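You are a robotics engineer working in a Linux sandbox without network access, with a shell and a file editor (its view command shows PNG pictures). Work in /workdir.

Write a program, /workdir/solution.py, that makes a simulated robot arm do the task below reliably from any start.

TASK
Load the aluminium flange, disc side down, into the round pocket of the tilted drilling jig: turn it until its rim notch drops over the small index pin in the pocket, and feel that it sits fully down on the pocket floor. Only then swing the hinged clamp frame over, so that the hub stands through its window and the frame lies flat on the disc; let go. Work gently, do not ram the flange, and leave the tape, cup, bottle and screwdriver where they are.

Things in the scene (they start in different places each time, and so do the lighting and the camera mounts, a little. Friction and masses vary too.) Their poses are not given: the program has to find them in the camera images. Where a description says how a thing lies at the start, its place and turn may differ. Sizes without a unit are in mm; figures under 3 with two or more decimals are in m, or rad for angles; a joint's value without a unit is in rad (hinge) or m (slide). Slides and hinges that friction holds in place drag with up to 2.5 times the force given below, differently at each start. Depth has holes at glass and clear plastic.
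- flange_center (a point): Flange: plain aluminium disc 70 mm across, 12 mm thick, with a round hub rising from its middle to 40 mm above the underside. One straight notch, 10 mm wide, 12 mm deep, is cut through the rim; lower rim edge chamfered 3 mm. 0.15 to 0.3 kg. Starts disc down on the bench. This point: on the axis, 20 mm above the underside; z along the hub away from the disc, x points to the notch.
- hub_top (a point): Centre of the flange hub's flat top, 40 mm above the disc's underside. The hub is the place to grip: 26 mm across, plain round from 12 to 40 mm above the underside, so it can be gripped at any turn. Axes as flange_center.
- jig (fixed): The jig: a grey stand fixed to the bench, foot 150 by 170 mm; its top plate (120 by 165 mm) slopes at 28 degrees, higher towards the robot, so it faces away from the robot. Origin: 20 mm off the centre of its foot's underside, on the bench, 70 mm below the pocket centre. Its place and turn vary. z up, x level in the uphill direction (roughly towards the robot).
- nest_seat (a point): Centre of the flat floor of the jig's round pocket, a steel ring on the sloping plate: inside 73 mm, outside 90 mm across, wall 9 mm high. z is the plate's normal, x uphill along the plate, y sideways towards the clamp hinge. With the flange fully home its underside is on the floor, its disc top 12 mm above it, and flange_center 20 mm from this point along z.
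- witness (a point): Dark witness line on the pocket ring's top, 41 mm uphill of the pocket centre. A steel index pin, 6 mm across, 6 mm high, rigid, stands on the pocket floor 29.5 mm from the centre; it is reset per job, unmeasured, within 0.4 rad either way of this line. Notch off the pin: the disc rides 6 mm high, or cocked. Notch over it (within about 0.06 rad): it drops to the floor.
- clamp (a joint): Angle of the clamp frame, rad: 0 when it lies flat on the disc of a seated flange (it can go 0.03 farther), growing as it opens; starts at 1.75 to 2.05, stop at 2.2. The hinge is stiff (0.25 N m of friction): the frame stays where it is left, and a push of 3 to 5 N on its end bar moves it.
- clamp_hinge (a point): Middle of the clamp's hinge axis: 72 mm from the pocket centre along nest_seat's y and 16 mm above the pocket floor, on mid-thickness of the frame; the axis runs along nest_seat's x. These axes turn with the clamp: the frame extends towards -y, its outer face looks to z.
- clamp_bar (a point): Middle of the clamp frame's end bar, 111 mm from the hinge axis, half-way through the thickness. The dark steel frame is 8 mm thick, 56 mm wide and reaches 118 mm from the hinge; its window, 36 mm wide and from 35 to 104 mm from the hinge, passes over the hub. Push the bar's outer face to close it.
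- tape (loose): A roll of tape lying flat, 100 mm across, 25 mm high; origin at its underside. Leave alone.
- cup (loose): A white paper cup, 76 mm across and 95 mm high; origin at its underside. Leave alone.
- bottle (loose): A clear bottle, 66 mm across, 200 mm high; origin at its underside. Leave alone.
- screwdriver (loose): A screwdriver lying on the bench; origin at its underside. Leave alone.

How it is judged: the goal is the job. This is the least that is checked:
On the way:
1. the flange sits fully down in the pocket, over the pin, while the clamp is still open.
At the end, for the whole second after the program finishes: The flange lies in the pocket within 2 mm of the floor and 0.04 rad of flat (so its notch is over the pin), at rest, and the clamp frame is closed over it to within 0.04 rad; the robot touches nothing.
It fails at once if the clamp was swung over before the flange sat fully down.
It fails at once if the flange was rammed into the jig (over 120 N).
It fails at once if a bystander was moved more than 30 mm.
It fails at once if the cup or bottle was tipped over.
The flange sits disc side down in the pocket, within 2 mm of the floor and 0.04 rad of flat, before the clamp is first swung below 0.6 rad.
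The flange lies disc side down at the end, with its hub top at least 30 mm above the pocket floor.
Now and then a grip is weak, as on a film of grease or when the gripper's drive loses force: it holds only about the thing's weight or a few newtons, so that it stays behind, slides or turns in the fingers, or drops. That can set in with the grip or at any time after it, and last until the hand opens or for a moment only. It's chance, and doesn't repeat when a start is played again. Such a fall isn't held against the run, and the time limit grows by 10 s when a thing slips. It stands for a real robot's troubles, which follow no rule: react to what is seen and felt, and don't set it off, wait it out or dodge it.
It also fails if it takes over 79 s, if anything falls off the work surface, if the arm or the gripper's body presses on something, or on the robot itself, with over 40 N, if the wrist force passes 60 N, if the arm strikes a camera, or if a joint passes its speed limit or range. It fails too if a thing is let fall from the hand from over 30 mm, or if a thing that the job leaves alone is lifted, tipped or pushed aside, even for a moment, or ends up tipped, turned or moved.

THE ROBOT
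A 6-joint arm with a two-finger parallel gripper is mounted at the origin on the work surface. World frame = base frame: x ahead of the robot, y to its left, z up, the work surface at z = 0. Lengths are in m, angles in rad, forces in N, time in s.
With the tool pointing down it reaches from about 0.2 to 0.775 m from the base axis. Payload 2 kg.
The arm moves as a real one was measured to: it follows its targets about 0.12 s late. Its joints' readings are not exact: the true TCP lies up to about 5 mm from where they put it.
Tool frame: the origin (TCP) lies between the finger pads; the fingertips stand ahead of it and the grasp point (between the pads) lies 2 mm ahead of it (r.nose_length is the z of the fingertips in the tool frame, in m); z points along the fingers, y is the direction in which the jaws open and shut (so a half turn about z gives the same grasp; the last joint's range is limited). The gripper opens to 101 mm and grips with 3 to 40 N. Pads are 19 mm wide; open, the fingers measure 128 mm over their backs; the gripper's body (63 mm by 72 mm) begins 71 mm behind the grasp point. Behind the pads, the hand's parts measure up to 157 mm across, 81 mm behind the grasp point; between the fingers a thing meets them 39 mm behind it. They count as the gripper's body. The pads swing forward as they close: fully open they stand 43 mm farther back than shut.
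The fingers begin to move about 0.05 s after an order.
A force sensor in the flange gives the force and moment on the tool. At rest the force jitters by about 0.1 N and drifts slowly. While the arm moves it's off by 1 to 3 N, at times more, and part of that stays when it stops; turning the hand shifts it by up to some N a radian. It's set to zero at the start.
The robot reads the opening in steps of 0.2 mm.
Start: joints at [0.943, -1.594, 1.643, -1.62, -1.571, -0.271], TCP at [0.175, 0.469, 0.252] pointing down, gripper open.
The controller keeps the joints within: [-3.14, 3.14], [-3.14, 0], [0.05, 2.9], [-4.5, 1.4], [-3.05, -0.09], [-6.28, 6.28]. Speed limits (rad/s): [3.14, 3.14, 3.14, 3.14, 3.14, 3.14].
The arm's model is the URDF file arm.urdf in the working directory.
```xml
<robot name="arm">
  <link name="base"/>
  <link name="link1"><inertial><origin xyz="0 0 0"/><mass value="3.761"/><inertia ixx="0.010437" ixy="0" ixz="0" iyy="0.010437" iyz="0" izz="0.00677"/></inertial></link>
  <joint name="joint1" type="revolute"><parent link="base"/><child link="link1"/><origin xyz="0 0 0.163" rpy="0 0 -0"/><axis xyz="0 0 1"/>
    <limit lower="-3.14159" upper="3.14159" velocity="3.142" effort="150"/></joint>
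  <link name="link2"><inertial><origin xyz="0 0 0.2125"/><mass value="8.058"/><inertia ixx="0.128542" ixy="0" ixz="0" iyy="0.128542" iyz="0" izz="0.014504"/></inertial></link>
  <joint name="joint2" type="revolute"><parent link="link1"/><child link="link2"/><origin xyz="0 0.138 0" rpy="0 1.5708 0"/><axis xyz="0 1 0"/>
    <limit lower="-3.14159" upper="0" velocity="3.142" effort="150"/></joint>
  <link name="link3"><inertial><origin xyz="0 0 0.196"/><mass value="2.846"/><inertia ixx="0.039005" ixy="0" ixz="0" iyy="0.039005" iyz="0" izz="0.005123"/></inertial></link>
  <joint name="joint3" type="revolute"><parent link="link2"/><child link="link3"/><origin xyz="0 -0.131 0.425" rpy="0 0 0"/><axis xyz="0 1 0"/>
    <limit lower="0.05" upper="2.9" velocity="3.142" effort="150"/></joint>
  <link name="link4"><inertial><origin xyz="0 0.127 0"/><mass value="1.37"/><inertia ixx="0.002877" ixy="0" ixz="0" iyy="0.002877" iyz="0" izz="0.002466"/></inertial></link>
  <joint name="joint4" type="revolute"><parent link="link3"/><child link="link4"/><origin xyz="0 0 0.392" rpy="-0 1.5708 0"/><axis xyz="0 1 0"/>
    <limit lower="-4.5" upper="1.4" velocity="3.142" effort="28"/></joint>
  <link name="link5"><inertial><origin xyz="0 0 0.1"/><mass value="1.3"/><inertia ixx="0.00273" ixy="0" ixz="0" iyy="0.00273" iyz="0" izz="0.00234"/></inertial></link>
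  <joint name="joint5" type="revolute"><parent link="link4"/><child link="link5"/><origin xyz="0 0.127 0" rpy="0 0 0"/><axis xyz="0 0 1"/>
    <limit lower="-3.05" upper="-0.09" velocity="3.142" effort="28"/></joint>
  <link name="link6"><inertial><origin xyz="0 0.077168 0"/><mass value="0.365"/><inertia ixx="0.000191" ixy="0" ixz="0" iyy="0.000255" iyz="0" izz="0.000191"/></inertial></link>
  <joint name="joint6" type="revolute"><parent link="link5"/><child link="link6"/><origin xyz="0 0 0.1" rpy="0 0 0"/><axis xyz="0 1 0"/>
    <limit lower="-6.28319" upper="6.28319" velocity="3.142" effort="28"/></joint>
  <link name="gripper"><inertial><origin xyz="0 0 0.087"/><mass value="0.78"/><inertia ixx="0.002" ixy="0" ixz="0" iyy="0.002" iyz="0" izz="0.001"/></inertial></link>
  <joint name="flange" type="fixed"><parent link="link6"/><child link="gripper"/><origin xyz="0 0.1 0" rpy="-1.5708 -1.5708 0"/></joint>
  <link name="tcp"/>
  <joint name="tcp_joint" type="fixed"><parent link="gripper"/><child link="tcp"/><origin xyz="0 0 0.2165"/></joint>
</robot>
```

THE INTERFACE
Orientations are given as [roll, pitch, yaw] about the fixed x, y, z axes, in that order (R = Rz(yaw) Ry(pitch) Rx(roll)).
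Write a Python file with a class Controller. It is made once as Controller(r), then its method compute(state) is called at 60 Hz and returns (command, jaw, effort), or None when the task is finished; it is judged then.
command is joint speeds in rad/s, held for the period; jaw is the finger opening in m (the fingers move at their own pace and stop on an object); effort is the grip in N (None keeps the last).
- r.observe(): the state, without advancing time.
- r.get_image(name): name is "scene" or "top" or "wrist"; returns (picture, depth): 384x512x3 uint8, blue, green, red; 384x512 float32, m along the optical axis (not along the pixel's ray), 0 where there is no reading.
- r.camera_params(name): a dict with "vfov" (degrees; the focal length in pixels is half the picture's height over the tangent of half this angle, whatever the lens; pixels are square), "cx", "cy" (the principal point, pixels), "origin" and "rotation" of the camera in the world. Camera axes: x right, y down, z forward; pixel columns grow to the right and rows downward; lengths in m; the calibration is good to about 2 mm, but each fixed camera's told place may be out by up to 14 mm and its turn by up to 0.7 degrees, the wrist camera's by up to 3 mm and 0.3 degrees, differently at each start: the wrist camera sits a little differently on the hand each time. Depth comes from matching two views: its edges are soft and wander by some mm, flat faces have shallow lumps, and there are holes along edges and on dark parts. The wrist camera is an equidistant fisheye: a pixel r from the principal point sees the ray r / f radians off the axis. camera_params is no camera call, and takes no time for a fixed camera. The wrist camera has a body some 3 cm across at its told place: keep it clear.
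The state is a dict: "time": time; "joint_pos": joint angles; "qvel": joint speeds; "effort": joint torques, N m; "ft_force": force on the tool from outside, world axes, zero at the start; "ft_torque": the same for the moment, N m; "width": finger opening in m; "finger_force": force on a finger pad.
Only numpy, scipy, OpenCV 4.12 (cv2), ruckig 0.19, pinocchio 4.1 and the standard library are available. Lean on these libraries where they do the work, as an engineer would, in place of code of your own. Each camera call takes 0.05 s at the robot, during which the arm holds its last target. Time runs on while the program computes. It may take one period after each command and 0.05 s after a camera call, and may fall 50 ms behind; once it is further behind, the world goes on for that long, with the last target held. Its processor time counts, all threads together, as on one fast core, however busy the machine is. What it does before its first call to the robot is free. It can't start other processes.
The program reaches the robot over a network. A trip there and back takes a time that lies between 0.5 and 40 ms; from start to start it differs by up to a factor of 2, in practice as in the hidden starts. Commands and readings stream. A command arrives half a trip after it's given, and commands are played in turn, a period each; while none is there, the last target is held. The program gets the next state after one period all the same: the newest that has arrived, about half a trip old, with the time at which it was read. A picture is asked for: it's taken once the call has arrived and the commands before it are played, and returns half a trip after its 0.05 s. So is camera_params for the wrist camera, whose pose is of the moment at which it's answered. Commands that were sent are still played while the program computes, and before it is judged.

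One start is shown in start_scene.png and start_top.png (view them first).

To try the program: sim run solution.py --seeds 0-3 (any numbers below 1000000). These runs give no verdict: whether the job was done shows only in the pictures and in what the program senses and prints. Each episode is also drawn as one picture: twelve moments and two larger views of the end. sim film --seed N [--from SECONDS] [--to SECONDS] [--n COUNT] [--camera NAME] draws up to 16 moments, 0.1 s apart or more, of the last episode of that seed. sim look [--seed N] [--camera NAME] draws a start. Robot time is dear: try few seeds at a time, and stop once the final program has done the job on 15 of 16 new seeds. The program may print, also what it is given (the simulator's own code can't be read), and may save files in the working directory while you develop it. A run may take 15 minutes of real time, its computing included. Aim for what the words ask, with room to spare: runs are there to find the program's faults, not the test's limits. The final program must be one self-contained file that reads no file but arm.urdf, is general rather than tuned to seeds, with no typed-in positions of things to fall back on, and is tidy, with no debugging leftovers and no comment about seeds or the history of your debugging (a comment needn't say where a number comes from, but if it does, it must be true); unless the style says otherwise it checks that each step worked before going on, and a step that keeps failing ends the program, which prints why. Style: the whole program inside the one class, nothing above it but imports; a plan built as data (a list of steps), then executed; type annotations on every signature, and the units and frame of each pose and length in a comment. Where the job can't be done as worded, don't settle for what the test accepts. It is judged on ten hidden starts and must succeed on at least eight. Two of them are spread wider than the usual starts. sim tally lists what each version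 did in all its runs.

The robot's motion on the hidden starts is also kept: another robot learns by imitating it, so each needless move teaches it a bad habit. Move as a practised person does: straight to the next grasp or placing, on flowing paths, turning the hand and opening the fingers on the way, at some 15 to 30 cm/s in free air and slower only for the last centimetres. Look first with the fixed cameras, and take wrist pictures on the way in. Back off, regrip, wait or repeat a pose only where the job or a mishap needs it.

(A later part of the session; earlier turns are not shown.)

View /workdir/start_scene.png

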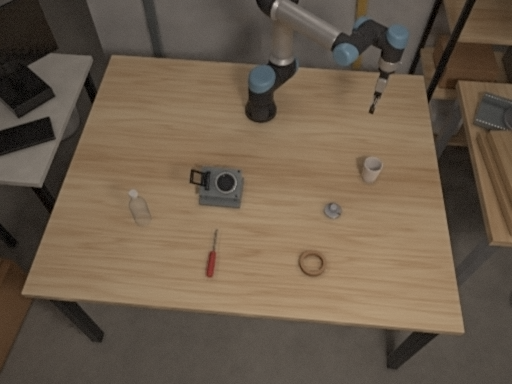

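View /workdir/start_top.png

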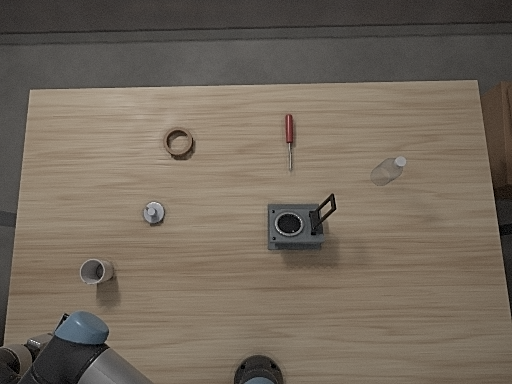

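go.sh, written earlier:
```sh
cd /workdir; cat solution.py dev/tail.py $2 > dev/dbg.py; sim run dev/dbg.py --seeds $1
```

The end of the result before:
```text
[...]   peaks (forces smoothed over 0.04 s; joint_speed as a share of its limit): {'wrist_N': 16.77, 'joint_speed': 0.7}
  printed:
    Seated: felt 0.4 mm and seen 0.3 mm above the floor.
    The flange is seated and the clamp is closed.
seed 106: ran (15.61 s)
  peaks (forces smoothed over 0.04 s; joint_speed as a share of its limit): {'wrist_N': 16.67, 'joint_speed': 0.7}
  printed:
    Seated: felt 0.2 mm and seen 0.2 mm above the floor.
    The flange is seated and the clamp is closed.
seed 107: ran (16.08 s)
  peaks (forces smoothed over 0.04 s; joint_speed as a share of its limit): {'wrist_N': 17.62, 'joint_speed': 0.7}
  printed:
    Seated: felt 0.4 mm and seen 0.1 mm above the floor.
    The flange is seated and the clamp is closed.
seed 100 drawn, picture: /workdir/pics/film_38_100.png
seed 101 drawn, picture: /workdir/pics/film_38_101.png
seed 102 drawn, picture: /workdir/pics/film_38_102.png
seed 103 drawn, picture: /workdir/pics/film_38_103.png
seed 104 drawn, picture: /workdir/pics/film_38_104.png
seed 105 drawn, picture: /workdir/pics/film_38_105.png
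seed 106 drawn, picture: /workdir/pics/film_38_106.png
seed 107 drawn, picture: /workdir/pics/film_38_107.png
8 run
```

```bash
cd /workdir; cat > dev/injF.py <<'E'

D=Controller
class Controller(D):   # reported slide; drop on the pin; wrong pin angle
    n=0
    def wait(s,T):
        for _ in s.periods(T): yield
    def carry(s):
        s.n+=1
        yield from super().carry()
        if s.n==1: raise s.Trouble('injected slide')
        if s.n==2: s.pin_angle+=.3
        if s.n==3: s.pin_angle-=.25
    def seat(s):
        if s.n==2:
            yield from s.wait(.3); s.jaw=.045; yield from s.wait(.6)
            yield from s.move(s.pose(s.goal)*s.frame(z=.04)); s.jaw=0.; yield from s.wait(1)
        yield from super().seat()
E
sh dev/go.sh 24 dev/injF.py
```

```text
seed 24: ran (36.95 s, 0.07 s of it while the program computed)
  peaks (forces smoothed over 0.04 s; joint_speed as a share of its limit): {'wrist_N': 16.61, 'joint_speed': 0.72}
  printed:
      survey [535.0 232.0 12.0 | 0.000 0.000 -1.942] [452.6 3.4 73.7 | 0.003 0.489 3.135] clamp 0.00
      reach [549.5 216.0 12.8 | 0.000 0.000 -1.993]
    4.9 s, carry: injected slide
      reach [550.5 213.4 12.9 | 0.000 0.000 3.138]
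      carry held [0.6 1.9 -23.8 | 0.000 0.000 -0.283] nest [460.3 -13.7 71.2 | -0.005 0.484 -3.132] pin 0.500
      align held [0.6 1.9 -23.7 | 0.000 0.000 -0.303] nest [461.0 -13.4 70.6 | -0.005 0.484 -3.132] pin 0.500
    18.9 s, seat: the flange slipped out of the fingers
      seen [-3.2 1.7 15.1 | 0.014 -0.091 0.500]
      seen [-0.5 1.4 15.3 | 0.012 -0.089 0.500]
      reach [468.7 -14.6 83.8 | -0.018 0.572 -2.662]
      carry held [-1.5 2.0 -21.5 | 0.000 0.000 -0.328] nest [461.3 -12.4 70.6 | -0.002 0.479 -3.137] pin -0.052
      align held [-1.5 2.0 -21.7 | 0.000 0.000 -0.328] nest [459.7 -12.7 71.4 | -0.002 0.479 -3.137] pin -0.052
      seen [0.0 0.0 15.5 | 0.029 -0.086 -0.052]
    The flange rides 5 mm high: turning it to find the pin.
      seen [0.0 0.0 12.0 | 0.003 -0.013 0.150]
    Seated: felt 1.5 mm and seen 0.2 mm above the floor.
      felt 1.5 [ 1.4 -1.1  5.8]
      clamp 0.014 1.5
      clamp -0.004 59.2
    The flange is seated and the clamp is closed.
      run 24 [50, 58, 50, 50, 50, 58, 50, 50, 50, 58, 50, 50, 50, 58, 50] survey@0.0 reach@0.0 grasp@1.9 carry@3.4 set down@5.1 reach@10.4 grasp@12.6 carry@14.1 align@15.5 seat@17.1 search@18.9 reach@19.9 grasp@20.2 carry@21.6 align@22.8 seat@24.3 release@29.8 close clamp@30.0 withdraw@34.7
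seed 24 drawn, picture: /workdir/pics/film_39_24.png
1 run
```

```bash
cd /workdir; sim run solution.py --seeds 108-115 | grep -v drawn; python3 -c "
import cv2,glob,numpy as np
I=[cv2.imread(sorted(glob.glob(f'pics/film_*_{s}.png'))[-1])[675:1035,90:510] for s in range(100,116)]
cv2.imwrite('pics/ends.png',np.vstack([np.hstack(I[i:i+4]) for i in range(0,16,4)]))"; sim tally
```

View /workdir/pics/ends.png

```text
seed 108: ran (15.32 s)
  peaks (forces smoothed over 0.04 s; joint_speed as a share of its limit): {'wrist_N': 16.31, 'joint_speed': 0.71}
  printed:
    Seated: felt 0.1 mm and seen 0.1 mm above the floor.
    The flange is seated and the clamp is closed.
seed 109: ran (15.12 s)
  peaks (forces smoothed over 0.04 s; joint_speed as a share of its limit): {'wrist_N': 16.56, 'joint_speed': 0.72}
  printed:
    Seated: felt 0.4 mm and seen 0.4 mm above the floor.
    The flange is seated and the clamp is closed.
seed 110: ran (15.85 s)
  peaks (forces smoothed over 0.04 s; joint_speed as a share of its limit): {'wrist_N': 15.85, 'joint_speed': 0.69}
  printed:
    Seated: felt 0.2 mm and seen 0.4 mm above the floor.
    The flange is seated and the clamp is closed.
seed 111: ran (15.42 s)
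  peaks (forces smoothed over 0.04 s; joint_speed as a share of its limit): {'wrist_N': 16.12, 'joint_speed': 0.69}
  printed:
    Seated: felt 0.3 mm and seen 0.4 mm above the floor.
    The flange is seated and the clamp is closed.
seed 112: ran (15.85 s)
  peaks (forces smoothed over 0.04 s; joint_speed as a share of its limit): {'wrist_N': 16.1, 'joint_speed': 0.7}
  printed:
    Seated: felt 0.6 mm and seen 0.4 mm above the floor.
    The flange is seated and the clamp is closed.
seed 113: ran (15.62 s)
  peaks (forces smoothed over 0.04 s; joint_speed as a share of its limit): {'wrist_N': 16.12, 'joint_speed': 0.76}
  printed:
    Seated: felt 0.5 mm and seen 0.5 mm above the floor.
    The flange is seated and the clamp is closed.
seed 114: ran (15.42 s)
  peaks (forces smoothed over 0.04 s; joint_speed as a share of its limit): {'wrist_N': 15.59, 'joint_speed': 0.74}
  printed:
    Seated: felt 0.4 mm and seen 0.2 mm above the floor.
    The flange is seated and the clamp is closed.
seed 115: ran (18.93 s)
  peaks (forces smoothed over 0.04 s; joint_speed as a share of its limit): {'wrist_N': 15.59, 'joint_speed': 0.79}
  printed:
    3.8 s, carry: the flange slipped out of the fingers
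    Seated: felt 0.7 mm and seen 0.4 mm above the floor.
    The flange is seated and the clamp is closed.
8 run
versions 1-1: 2 runs
version 2, dev/e1.py: 2 runs, on seeds 1-2; peak wrist force 11 N, highest fall 0 mm, largest shift of a thing to be left alone 0 mm
version 3, dev/dbg.py: 3 runs, on seeds 1-3; peak wrist force 17 N, highest fall 0 mm, largest shift of a thing to be left alone 0 mm
version 4, dev/dbg.py: 8 runs, on seeds 4-11; peak wrist force 41 N, highest fall 0 mm, largest shift of a thing to be left alone 0 mm
version 5, dev/dbg.py: 1 runs, on seeds 8; peak wrist force 17 N, highest fall 0 mm, largest shift of a thing to be left alone 0 mm
version 6, dev/dbg.py: 1 runs, on seeds 12; peak wrist force 60 N, highest fall 1 mm, largest shift of a thing to be left alone 0 mm
version 7, dev/dbg.py: 1 runs, on seeds 13; peak wrist force 17 N, highest fall 0 mm, largest shift of a thing to be left alone 0 mm
version 8, dev/dbg.py: 1 runs, on seeds 14; peak wrist force 16 N, highest fall 0 mm, largest shift of a thing to be left alone 0 mm
version 9, dev/dbg.py: 2 runs, on seeds 12; peak wrist force 17 N, highest fall 1 mm, largest shift of a thing to be left alone 0 mm
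version 10, dev/dbg.py: 1 runs, on seeds 15; peak wrist force 17 N, highest fall 0 mm, largest shift of a thing to be left alone 0 mm
version 11, dev/dbg.py: 8 runs, on seeds 16-23; peak wrist force 17 N, highest fall 0 mm, largest shift of a thing to be left alone 0 mm
version 12, solution.py as it stands: 16 runs, on seeds 100-115; peak wrist force 18 N, highest fall 0 mm, largest shift of a thing to be left alone 0 mm
version 13, dev/dbg.py: 1 runs, on seeds 24; peak wrist force 17 N, highest fall 0 mm, largest shift of a thing to be left alone 0 mm
```

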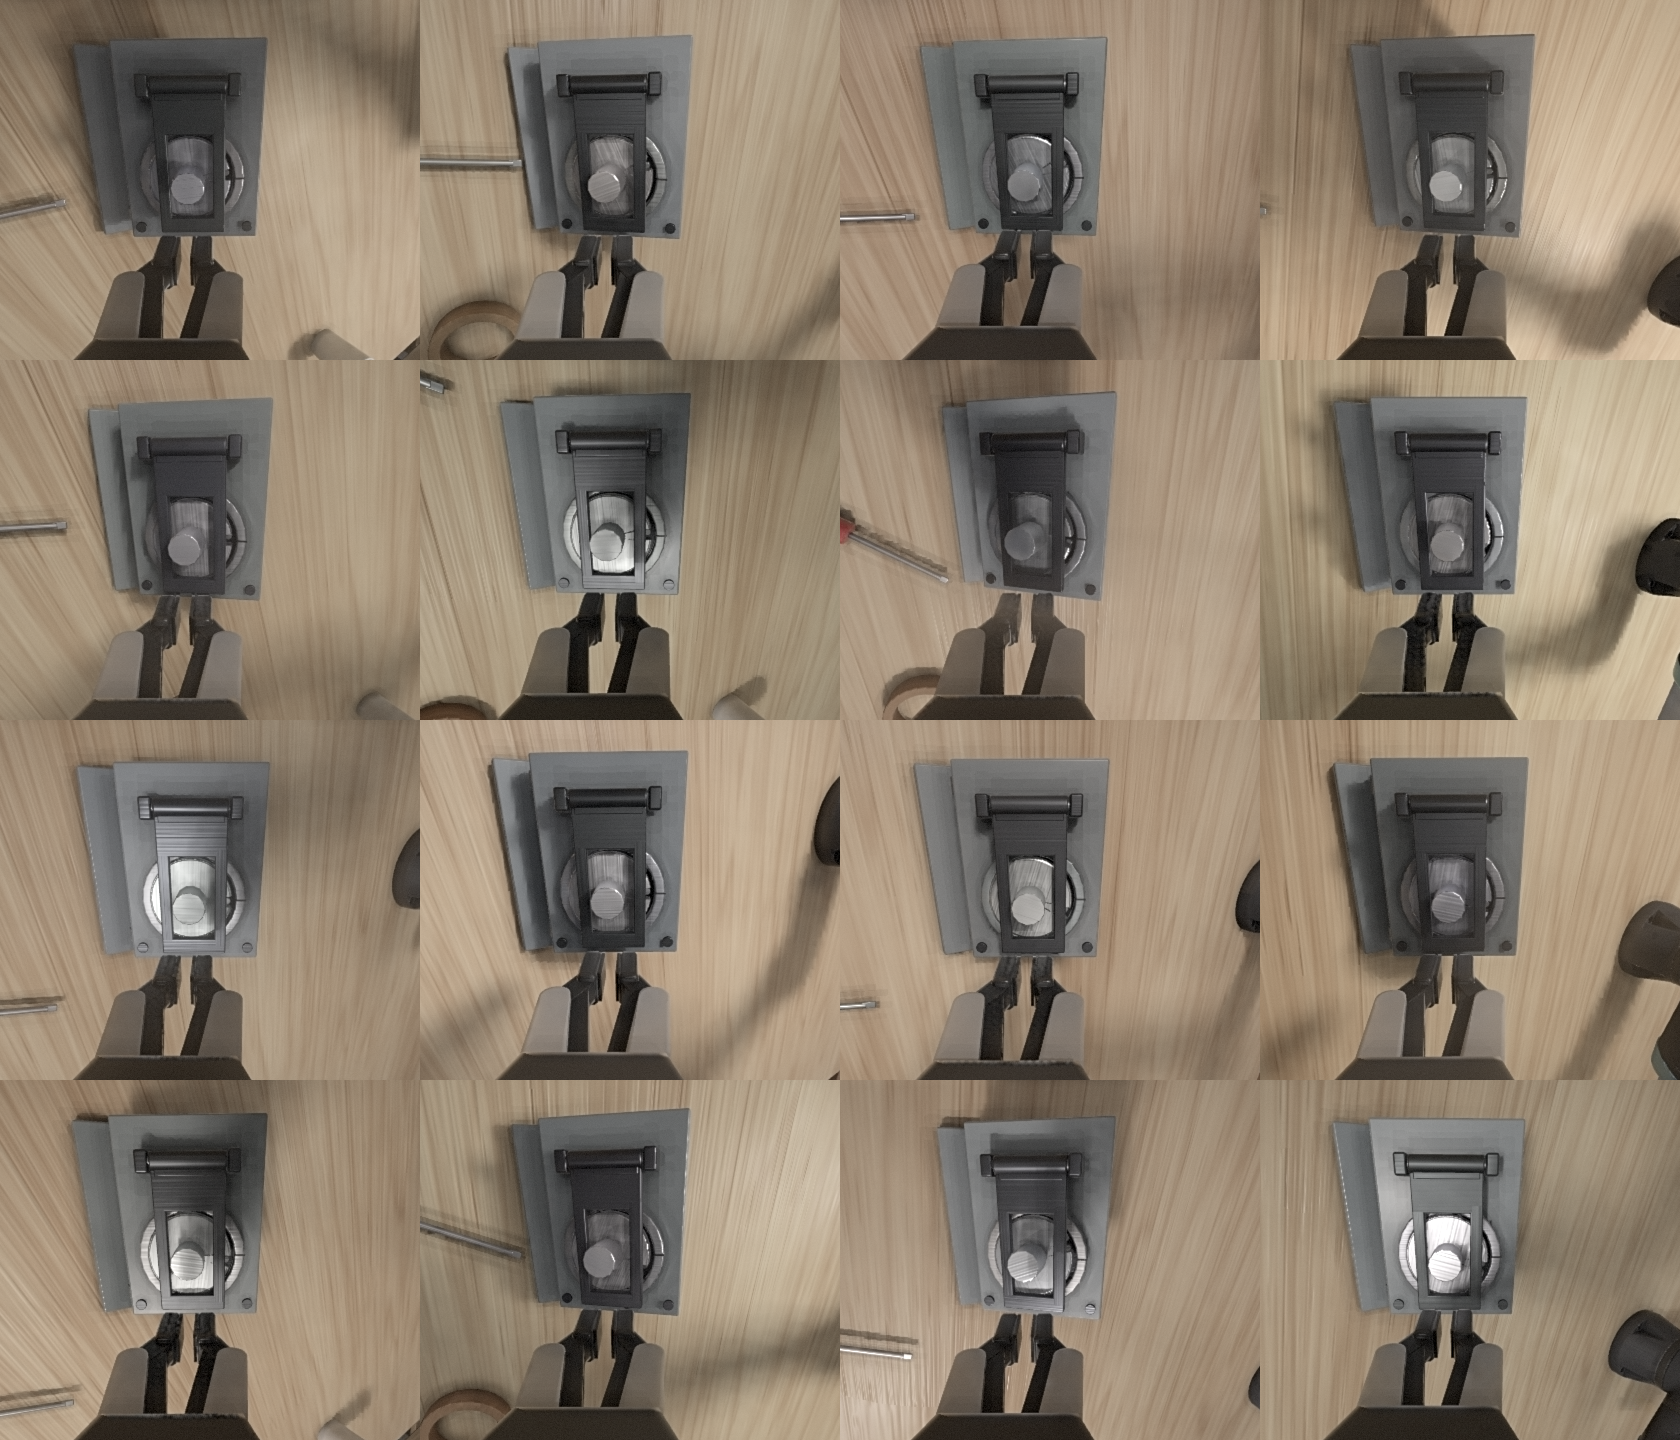

